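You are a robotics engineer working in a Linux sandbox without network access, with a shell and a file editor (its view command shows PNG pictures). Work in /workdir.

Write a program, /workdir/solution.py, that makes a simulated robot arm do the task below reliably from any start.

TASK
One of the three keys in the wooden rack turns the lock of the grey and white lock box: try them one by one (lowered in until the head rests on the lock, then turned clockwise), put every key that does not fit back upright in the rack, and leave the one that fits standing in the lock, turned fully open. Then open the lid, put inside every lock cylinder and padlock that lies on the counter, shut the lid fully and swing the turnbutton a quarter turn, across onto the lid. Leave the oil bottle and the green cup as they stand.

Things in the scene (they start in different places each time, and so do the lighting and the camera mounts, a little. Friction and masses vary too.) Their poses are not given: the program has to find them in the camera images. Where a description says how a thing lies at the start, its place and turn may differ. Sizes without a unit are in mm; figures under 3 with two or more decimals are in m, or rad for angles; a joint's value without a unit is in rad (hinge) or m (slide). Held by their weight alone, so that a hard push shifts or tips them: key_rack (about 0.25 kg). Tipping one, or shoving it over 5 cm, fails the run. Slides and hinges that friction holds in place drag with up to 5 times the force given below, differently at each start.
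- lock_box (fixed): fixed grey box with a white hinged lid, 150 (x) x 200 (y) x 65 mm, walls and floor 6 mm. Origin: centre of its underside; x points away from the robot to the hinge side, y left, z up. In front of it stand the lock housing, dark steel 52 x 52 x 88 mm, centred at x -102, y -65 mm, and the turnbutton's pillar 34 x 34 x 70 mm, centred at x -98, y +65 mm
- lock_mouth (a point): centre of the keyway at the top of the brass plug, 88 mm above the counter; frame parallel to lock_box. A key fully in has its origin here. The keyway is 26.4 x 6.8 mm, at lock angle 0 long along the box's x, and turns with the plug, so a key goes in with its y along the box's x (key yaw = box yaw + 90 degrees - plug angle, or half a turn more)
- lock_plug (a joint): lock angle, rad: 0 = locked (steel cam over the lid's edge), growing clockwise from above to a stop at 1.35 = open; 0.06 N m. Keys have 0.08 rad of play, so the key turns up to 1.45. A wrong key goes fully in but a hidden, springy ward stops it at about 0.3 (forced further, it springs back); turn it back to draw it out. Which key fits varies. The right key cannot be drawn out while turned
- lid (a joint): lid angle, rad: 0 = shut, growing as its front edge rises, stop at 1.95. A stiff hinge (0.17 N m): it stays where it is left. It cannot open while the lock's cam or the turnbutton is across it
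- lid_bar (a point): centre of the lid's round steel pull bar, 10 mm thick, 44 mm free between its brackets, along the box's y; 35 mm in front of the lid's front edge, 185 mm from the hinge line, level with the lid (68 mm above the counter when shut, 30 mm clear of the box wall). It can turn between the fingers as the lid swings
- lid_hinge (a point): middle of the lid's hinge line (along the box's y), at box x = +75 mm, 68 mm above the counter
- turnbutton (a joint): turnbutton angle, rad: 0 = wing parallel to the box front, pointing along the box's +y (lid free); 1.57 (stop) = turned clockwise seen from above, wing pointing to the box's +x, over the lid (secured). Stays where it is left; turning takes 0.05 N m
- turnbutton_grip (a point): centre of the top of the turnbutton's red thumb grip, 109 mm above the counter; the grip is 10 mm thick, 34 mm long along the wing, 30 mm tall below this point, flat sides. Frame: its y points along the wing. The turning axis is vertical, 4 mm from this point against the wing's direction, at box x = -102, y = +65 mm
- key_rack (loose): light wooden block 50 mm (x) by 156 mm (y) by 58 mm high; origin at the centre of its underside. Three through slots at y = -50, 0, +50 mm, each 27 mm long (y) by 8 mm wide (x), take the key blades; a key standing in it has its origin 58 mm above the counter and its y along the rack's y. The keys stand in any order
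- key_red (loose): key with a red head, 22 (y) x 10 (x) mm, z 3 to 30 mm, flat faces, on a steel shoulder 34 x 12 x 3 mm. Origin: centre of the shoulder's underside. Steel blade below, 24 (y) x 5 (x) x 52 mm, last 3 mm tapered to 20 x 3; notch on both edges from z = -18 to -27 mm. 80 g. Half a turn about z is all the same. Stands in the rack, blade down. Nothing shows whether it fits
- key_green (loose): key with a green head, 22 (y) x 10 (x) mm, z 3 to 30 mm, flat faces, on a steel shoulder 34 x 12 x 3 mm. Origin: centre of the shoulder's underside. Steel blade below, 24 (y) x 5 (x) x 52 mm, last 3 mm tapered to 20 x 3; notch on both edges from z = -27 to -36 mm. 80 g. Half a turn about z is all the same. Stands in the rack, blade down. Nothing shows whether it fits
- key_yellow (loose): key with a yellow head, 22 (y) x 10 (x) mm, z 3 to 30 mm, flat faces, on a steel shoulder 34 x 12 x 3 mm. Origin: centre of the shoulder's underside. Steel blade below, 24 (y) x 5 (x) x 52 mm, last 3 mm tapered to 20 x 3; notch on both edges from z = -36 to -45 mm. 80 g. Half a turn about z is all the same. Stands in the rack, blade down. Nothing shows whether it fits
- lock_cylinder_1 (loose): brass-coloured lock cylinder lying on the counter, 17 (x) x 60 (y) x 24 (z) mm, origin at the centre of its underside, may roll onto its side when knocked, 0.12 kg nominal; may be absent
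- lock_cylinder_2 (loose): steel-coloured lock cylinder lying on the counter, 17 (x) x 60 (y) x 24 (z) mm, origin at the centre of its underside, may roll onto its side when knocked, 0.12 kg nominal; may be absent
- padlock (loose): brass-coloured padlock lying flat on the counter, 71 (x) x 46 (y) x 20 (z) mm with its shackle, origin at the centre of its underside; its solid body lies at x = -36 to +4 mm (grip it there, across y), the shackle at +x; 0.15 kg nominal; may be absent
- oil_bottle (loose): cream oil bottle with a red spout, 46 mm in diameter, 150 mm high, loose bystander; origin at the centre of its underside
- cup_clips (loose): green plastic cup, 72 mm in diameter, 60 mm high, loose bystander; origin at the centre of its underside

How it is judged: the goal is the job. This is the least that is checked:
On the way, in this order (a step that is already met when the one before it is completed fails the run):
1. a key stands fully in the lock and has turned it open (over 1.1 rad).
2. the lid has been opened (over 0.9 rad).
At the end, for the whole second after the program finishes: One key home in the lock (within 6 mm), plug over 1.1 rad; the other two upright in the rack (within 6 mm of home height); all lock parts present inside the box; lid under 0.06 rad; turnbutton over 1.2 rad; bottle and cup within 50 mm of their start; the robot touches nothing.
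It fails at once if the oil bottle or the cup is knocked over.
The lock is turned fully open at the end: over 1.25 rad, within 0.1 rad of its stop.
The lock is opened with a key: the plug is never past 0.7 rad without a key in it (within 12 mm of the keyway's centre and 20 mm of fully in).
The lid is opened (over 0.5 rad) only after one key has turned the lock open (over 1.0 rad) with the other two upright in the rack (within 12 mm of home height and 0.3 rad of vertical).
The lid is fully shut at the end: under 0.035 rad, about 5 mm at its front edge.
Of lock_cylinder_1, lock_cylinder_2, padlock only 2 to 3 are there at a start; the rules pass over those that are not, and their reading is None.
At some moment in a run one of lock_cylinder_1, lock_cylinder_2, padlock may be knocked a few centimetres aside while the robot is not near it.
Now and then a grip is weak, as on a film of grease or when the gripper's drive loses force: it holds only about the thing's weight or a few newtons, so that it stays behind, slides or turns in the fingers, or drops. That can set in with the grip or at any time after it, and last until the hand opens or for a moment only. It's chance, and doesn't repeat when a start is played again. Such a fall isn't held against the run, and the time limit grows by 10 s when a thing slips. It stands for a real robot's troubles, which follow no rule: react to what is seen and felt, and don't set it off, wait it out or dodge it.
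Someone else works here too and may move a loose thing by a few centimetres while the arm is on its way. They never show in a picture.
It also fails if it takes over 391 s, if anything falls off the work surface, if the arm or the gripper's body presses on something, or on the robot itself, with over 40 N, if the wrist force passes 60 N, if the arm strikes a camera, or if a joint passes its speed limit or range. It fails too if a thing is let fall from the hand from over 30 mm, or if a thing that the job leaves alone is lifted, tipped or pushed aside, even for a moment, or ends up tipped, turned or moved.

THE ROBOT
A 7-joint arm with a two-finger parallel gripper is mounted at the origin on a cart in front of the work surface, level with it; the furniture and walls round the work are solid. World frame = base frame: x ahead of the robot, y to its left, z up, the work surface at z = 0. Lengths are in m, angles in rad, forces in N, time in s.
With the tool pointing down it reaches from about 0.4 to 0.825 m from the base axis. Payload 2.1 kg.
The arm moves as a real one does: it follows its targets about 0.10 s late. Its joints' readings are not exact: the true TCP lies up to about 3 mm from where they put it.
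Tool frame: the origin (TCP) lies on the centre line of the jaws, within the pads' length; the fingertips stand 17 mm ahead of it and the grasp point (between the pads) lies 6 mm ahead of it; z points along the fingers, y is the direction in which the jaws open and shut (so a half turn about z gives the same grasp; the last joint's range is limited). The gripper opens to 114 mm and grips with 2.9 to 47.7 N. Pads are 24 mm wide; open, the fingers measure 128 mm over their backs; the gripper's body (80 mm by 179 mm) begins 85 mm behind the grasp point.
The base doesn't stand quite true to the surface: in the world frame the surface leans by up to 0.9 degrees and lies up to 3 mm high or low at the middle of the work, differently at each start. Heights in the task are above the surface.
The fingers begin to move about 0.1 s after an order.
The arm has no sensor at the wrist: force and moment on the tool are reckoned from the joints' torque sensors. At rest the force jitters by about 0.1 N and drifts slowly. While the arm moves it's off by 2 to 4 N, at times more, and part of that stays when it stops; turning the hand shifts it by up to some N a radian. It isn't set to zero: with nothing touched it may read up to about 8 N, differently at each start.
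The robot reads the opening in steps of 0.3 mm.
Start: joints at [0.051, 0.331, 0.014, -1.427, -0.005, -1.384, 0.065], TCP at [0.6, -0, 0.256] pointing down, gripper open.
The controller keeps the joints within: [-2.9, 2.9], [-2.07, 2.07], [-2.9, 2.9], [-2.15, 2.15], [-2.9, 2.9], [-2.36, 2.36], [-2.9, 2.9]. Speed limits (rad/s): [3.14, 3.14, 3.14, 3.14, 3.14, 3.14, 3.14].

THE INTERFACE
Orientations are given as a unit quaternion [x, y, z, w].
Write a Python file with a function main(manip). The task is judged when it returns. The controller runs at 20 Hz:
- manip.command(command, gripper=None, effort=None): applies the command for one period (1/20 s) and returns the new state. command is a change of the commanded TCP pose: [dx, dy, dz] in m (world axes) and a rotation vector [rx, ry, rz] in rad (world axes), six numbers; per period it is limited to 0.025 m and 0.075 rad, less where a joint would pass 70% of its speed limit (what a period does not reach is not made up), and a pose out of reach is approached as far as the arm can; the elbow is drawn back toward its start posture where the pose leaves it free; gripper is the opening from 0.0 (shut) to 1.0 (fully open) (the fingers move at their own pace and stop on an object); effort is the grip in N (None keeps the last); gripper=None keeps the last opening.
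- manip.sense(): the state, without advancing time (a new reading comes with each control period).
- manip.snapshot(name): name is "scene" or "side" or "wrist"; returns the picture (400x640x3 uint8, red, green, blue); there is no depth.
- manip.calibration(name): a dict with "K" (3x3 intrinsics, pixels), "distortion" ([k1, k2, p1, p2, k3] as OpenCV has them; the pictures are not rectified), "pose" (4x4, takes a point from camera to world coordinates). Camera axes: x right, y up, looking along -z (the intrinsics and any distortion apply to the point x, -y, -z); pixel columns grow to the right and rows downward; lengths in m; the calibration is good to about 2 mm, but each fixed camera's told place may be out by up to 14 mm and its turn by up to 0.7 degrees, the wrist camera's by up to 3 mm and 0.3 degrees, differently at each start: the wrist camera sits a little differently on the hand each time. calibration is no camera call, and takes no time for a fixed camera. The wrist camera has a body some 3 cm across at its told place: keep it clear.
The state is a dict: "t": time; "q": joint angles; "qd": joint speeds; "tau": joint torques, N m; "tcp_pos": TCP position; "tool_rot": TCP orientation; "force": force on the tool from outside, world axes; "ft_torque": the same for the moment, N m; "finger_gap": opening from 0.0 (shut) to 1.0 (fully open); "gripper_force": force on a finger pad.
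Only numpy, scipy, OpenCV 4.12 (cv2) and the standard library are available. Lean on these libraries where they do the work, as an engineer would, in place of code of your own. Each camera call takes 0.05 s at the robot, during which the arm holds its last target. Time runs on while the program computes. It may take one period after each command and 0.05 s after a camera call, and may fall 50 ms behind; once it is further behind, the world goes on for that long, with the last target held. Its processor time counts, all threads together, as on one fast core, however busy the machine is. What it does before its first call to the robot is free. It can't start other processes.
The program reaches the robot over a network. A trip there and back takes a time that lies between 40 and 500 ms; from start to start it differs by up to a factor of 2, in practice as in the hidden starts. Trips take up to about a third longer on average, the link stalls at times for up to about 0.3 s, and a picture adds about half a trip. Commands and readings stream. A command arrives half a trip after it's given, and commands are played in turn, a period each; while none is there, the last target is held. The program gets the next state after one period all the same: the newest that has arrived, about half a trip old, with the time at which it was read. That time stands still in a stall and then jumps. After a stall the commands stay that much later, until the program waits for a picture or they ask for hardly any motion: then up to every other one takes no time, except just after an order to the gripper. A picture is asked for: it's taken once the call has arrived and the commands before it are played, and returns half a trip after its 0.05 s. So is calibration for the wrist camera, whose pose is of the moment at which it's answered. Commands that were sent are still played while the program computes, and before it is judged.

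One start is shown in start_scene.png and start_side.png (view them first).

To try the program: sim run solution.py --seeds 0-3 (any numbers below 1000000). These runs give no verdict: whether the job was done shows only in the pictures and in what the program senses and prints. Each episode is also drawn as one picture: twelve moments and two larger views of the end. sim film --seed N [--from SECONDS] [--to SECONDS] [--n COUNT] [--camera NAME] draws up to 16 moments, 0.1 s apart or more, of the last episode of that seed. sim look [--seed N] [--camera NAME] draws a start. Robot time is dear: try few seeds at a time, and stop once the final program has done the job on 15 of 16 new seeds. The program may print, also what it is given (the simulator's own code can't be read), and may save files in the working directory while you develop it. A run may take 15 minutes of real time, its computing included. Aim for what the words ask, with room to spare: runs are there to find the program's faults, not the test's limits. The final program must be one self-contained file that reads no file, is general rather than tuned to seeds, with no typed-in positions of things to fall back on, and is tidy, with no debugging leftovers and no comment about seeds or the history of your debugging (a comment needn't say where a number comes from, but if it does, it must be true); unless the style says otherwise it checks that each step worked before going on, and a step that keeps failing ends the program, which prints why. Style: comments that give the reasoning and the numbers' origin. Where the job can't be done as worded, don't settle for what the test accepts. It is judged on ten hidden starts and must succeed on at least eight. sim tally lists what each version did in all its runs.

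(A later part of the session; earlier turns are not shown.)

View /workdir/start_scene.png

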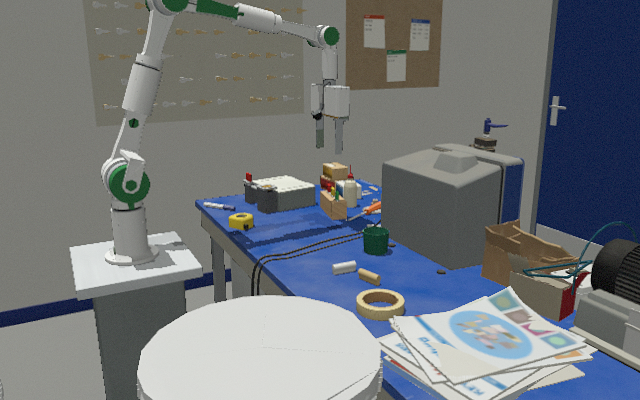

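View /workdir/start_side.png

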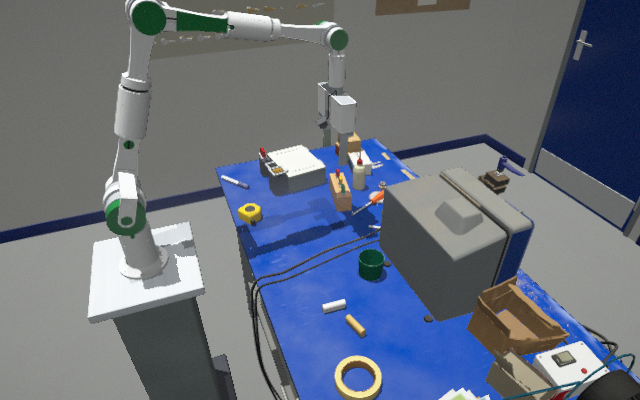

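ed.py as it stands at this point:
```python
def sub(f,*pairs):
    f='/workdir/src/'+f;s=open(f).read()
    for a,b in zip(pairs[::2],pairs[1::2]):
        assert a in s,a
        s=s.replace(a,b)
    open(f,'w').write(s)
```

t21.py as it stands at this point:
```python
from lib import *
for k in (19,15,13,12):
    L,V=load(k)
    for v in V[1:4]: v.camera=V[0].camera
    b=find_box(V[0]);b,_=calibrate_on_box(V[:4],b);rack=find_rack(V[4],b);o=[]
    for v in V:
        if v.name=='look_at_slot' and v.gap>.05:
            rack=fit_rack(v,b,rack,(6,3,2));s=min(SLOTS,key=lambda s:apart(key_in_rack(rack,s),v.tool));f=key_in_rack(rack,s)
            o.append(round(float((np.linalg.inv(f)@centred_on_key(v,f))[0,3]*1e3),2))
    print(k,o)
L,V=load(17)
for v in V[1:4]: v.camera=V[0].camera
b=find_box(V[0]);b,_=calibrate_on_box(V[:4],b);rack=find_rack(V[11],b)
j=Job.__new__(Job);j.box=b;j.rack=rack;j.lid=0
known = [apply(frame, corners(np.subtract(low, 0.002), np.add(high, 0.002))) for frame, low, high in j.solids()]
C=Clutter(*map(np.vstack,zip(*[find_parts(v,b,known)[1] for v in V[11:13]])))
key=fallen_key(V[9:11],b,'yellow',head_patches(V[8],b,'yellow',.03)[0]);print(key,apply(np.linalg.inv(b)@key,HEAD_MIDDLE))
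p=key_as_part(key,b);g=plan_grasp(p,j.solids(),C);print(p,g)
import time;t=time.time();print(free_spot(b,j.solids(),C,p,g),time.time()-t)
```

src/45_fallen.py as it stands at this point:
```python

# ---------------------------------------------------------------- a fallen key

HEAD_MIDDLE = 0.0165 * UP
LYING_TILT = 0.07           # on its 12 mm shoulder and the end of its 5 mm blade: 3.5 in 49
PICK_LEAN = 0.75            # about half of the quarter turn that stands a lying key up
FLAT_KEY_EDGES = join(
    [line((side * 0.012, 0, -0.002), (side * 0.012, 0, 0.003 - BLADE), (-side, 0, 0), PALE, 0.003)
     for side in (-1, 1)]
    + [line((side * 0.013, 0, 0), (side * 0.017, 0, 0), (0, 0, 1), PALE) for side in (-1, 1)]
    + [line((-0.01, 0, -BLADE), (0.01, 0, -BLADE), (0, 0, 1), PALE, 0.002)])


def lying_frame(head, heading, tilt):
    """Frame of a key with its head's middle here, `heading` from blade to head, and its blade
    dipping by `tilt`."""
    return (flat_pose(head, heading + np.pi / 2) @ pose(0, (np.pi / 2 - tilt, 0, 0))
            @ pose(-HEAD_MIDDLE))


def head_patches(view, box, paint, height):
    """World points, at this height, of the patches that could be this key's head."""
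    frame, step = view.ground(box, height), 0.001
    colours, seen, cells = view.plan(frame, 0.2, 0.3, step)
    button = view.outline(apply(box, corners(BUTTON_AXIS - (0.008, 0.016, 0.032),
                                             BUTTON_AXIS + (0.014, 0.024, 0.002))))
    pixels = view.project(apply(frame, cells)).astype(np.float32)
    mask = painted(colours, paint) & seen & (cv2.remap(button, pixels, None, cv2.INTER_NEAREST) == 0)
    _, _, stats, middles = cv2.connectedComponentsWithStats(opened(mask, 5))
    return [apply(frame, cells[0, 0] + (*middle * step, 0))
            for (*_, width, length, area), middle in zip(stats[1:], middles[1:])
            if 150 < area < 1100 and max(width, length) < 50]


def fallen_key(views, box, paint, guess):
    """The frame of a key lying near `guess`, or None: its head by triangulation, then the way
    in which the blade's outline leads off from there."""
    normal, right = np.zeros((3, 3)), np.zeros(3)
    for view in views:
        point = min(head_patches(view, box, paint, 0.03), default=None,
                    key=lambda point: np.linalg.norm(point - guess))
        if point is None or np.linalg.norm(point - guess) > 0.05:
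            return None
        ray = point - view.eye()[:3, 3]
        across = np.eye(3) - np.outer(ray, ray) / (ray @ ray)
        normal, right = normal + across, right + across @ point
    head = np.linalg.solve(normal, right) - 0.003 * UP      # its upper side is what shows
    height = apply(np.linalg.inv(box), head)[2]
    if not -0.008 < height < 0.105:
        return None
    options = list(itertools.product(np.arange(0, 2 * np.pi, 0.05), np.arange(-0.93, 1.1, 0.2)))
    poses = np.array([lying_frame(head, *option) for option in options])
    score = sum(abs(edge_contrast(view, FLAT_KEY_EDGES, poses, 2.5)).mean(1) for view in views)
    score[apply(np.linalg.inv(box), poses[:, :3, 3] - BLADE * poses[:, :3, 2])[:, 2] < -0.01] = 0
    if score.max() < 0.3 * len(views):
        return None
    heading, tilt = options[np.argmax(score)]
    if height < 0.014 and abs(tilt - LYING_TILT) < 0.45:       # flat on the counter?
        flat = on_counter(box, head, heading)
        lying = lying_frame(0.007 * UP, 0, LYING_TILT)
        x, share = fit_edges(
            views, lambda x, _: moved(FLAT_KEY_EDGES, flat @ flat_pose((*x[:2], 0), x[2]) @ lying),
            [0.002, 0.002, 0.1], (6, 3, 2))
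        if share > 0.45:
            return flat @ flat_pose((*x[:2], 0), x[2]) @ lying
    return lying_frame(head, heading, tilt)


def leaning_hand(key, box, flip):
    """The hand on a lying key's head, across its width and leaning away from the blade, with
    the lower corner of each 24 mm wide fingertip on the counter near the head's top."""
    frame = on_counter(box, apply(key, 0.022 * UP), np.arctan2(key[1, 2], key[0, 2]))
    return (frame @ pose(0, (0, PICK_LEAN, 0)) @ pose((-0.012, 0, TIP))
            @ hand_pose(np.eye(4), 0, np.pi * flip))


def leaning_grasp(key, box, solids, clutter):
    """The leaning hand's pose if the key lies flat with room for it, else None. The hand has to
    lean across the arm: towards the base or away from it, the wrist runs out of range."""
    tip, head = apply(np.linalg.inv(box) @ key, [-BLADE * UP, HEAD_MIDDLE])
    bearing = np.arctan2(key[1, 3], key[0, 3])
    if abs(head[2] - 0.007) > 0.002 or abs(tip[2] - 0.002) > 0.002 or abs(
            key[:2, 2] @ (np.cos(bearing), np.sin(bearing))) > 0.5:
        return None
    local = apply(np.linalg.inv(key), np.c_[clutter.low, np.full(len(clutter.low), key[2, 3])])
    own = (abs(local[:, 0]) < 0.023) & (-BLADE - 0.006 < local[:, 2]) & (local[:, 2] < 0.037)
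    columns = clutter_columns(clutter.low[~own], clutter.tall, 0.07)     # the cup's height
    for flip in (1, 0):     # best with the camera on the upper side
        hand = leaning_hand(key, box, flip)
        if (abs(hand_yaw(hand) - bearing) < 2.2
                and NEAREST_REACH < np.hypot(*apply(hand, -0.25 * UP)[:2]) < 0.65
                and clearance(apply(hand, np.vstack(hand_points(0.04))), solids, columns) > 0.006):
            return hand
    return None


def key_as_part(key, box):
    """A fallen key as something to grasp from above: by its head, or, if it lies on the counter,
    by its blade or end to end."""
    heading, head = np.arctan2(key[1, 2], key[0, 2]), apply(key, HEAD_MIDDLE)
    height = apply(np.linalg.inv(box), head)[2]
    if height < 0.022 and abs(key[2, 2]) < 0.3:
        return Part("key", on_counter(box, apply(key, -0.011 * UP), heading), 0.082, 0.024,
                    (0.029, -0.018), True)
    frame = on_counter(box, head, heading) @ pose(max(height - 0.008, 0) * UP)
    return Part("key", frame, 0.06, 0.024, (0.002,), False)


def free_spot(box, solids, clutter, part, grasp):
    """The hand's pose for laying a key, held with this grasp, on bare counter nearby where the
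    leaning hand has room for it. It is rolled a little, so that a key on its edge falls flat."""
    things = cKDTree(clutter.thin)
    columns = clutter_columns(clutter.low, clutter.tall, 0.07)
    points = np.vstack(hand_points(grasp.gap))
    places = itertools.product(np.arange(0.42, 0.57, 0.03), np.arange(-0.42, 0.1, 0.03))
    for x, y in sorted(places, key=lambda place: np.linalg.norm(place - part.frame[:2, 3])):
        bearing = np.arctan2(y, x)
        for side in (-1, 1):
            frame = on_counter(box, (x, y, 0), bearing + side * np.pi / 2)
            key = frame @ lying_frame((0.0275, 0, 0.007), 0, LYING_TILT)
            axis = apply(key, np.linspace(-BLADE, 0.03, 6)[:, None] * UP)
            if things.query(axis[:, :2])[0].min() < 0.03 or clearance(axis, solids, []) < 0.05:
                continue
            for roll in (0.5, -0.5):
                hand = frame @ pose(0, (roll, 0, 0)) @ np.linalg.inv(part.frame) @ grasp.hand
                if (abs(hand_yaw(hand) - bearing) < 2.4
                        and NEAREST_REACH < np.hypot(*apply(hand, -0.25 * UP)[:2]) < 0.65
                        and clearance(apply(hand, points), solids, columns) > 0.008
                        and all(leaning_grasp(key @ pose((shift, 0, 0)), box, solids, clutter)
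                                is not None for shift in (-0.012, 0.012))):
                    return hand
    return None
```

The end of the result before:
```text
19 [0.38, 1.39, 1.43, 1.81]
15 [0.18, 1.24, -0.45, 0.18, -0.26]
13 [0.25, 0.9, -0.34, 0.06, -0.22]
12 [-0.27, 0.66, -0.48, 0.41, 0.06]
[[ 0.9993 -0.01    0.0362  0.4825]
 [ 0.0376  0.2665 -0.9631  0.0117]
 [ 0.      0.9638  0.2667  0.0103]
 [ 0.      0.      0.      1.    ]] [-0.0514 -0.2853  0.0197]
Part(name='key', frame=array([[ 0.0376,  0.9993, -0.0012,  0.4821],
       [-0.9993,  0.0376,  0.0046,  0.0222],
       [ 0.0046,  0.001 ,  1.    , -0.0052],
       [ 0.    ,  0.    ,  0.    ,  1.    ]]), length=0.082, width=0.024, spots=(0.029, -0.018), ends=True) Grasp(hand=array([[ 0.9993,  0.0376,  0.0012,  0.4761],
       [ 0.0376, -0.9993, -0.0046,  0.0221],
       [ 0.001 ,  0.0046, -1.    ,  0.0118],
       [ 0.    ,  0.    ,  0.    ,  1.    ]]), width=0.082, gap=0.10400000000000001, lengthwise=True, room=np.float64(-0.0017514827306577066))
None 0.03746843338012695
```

```bash
cd /workdir; python3 - <<'E'
from ed import sub
s=open('src/45_fallen.py').read()
a=s.index('    options = list(');b=s.index('    if height < 0.014')
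s=s[:a]+'''    options = list(itertools.product(np.arange(0, 2 * np.pi, 0.04), np.arange(-0.93, 1.1, 0.2)))
    poses = np.array([lying_frame(head, *option) for option in options])
    score = np.max([np.mean([abs(edge_contrast(view, edges, poses, 2.5)).mean(1) for view in views], 0)
                    for edges in (FLAT_KEY_EDGES, EDGEWISE_KEY_EDGES)], 0)
    score[apply(np.linalg.inv(box), poses[:, :3, 3] - BLADE * poses[:, :3, 2])[:, 2] < -0.01] = 0
    if score.max() < 0.3:
        return None
    heading, tilt = options[np.argmax(score)]
'''+s[b:]
s=s.replace('''

def lying_frame''','''EDGEWISE_KEY_EDGES = join(      # on its edge, the blade's thickness shows in place of its width
    [line((side * 0.0025, 0.006, -0.002), (side * 0.0025, 0.006, -BLADE), (-side, 0, 0), PALE, 0.003)
     for side in (-1, 1)])


def lying_frame''',1)
open('src/45_fallen.py','w').write(s)
E
cat >> t21.py <<'E'
im=np.zeros((800,500,3),'u1')
for P,c in zip(C,((90,90,90),(0,255,0),(0,0,255))):
    for x,y in P: cv2.circle(im,(int((x-.25)*1000),int((.3-y)*1000)),1,c,-1)
cv2.imwrite('z.png',im)
from collections import Counter
for x,y in ((.42,-.3),(.45,-.24),(.48,-.24),(.48,-.39)):
  for side in (-1,1):
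    frame = on_counter(b, (x, y, 0), np.arctan2(y,x) + side * np.pi / 2);key = frame @ lying_frame((0.0275, 0, 0.007), 0, LYING_TILT)
    hand = frame @ pose(0, (.5, 0, 0)) @ np.linalg.inv(p.frame) @ g.hand
    print(x,y,side,leaning_grasp(key,b,j.solids(),C) is not None,hand_yaw(hand)-np.arctan2(y,x),np.hypot(*apply(hand, -0.25 * UP)[:2]),clearance(apply(hand,np.vstack(hand_points(g.gap))),j.solids(),clutter_columns(C.low,C.tall,.07)),leaning_hand(key,b,1)[:3,2],key[:3,2])
E
python3 t21.py | tail -22
```

View /workdir/z.png

```text
13 [0.25, 0.9, -0.34, 0.06, -0.22]
12 [-0.27, 0.66, -0.48, 0.41, 0.06]
[[ 0.9884 -0.0197 -0.1505  0.4856]
 [-0.1518 -0.1281 -0.9801  0.0119]
 [ 0.      0.9916 -0.1296  0.0168]
 [ 0.      0.      0.      1.    ]] [-0.0514 -0.2853  0.0197]
Part(name='key', frame=array([[-0.1518,  0.9884, -0.0012,  0.4872],
       [-0.9884, -0.1518,  0.0046,  0.0226],
       [ 0.0043,  0.0018,  1.    , -0.0052],
       [ 0.    ,  0.    ,  0.    ,  1.    ]]), length=0.082, width=0.024, spots=(0.029, -0.018), ends=True) Grasp(hand=array([[ 0.9884, -0.1518,  0.0012,  0.4813],
       [-0.1518, -0.9884, -0.0046,  0.0236],
       [ 0.0018,  0.0043, -1.    ,  0.0118],
       [ 0.    ,  0.    ,  0.    ,  1.    ]]), width=0.082, gap=0.10400000000000001, lengthwise=True, room=np.float64(0.005329606620052406))
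None 0.036875247955322266
0.42 -0.3 -1 False -9.723107799897157e-06 0.38204825874737874 -0.0017015895682967865 [ 0.3972  0.5512 -0.7338] [-0.5799 -0.8114  0.073 ]
0.42 -0.3 1 False 3.141582930481993 0.6485904980166796 0.02249653464363434 [-0.3952 -0.5581 -0.7296] [0.5797 0.8121 0.0669]
0.45 -0.24 -1 False -9.778549918126878e-06 0.37600647518022345 -0.00039285646008444387 [ 0.3218  0.598  -0.7341] [-0.4695 -0.8799  0.0734]
0.45 -0.24 1 True 3.1415828750398753 0.6425490110437474 0.007695431113001751 [-0.3198 -0.6049 -0.7293] [0.4694 0.8805 0.0665]
0.48 -0.24 -1 False -9.74402847447875e-06 0.40268372733897234 -0.00016092637784340807 [ 0.3058  0.6063 -0.7341] [-0.4462 -0.8919  0.0735]
0.48 -0.24 1 True 3.141582909561319 0.6692263615198333 -0.0012074359819840698 [-0.3039 -0.6131 -0.7292] [0.446  0.8925 0.0664]
0.48 -0.39 -1 False -9.565306103631599e-06 0.48433126386165304 0.018805033717196565 [ 0.4308  0.5256 -0.7336] [-0.6291 -0.7739  0.0727]
0.48 -0.39 1 False 3.1415830882836895 0.7508734310376082 0.26491062690542627 [-0.4289 -0.5325 -0.7298] [0.629  0.7745 0.0671]
```

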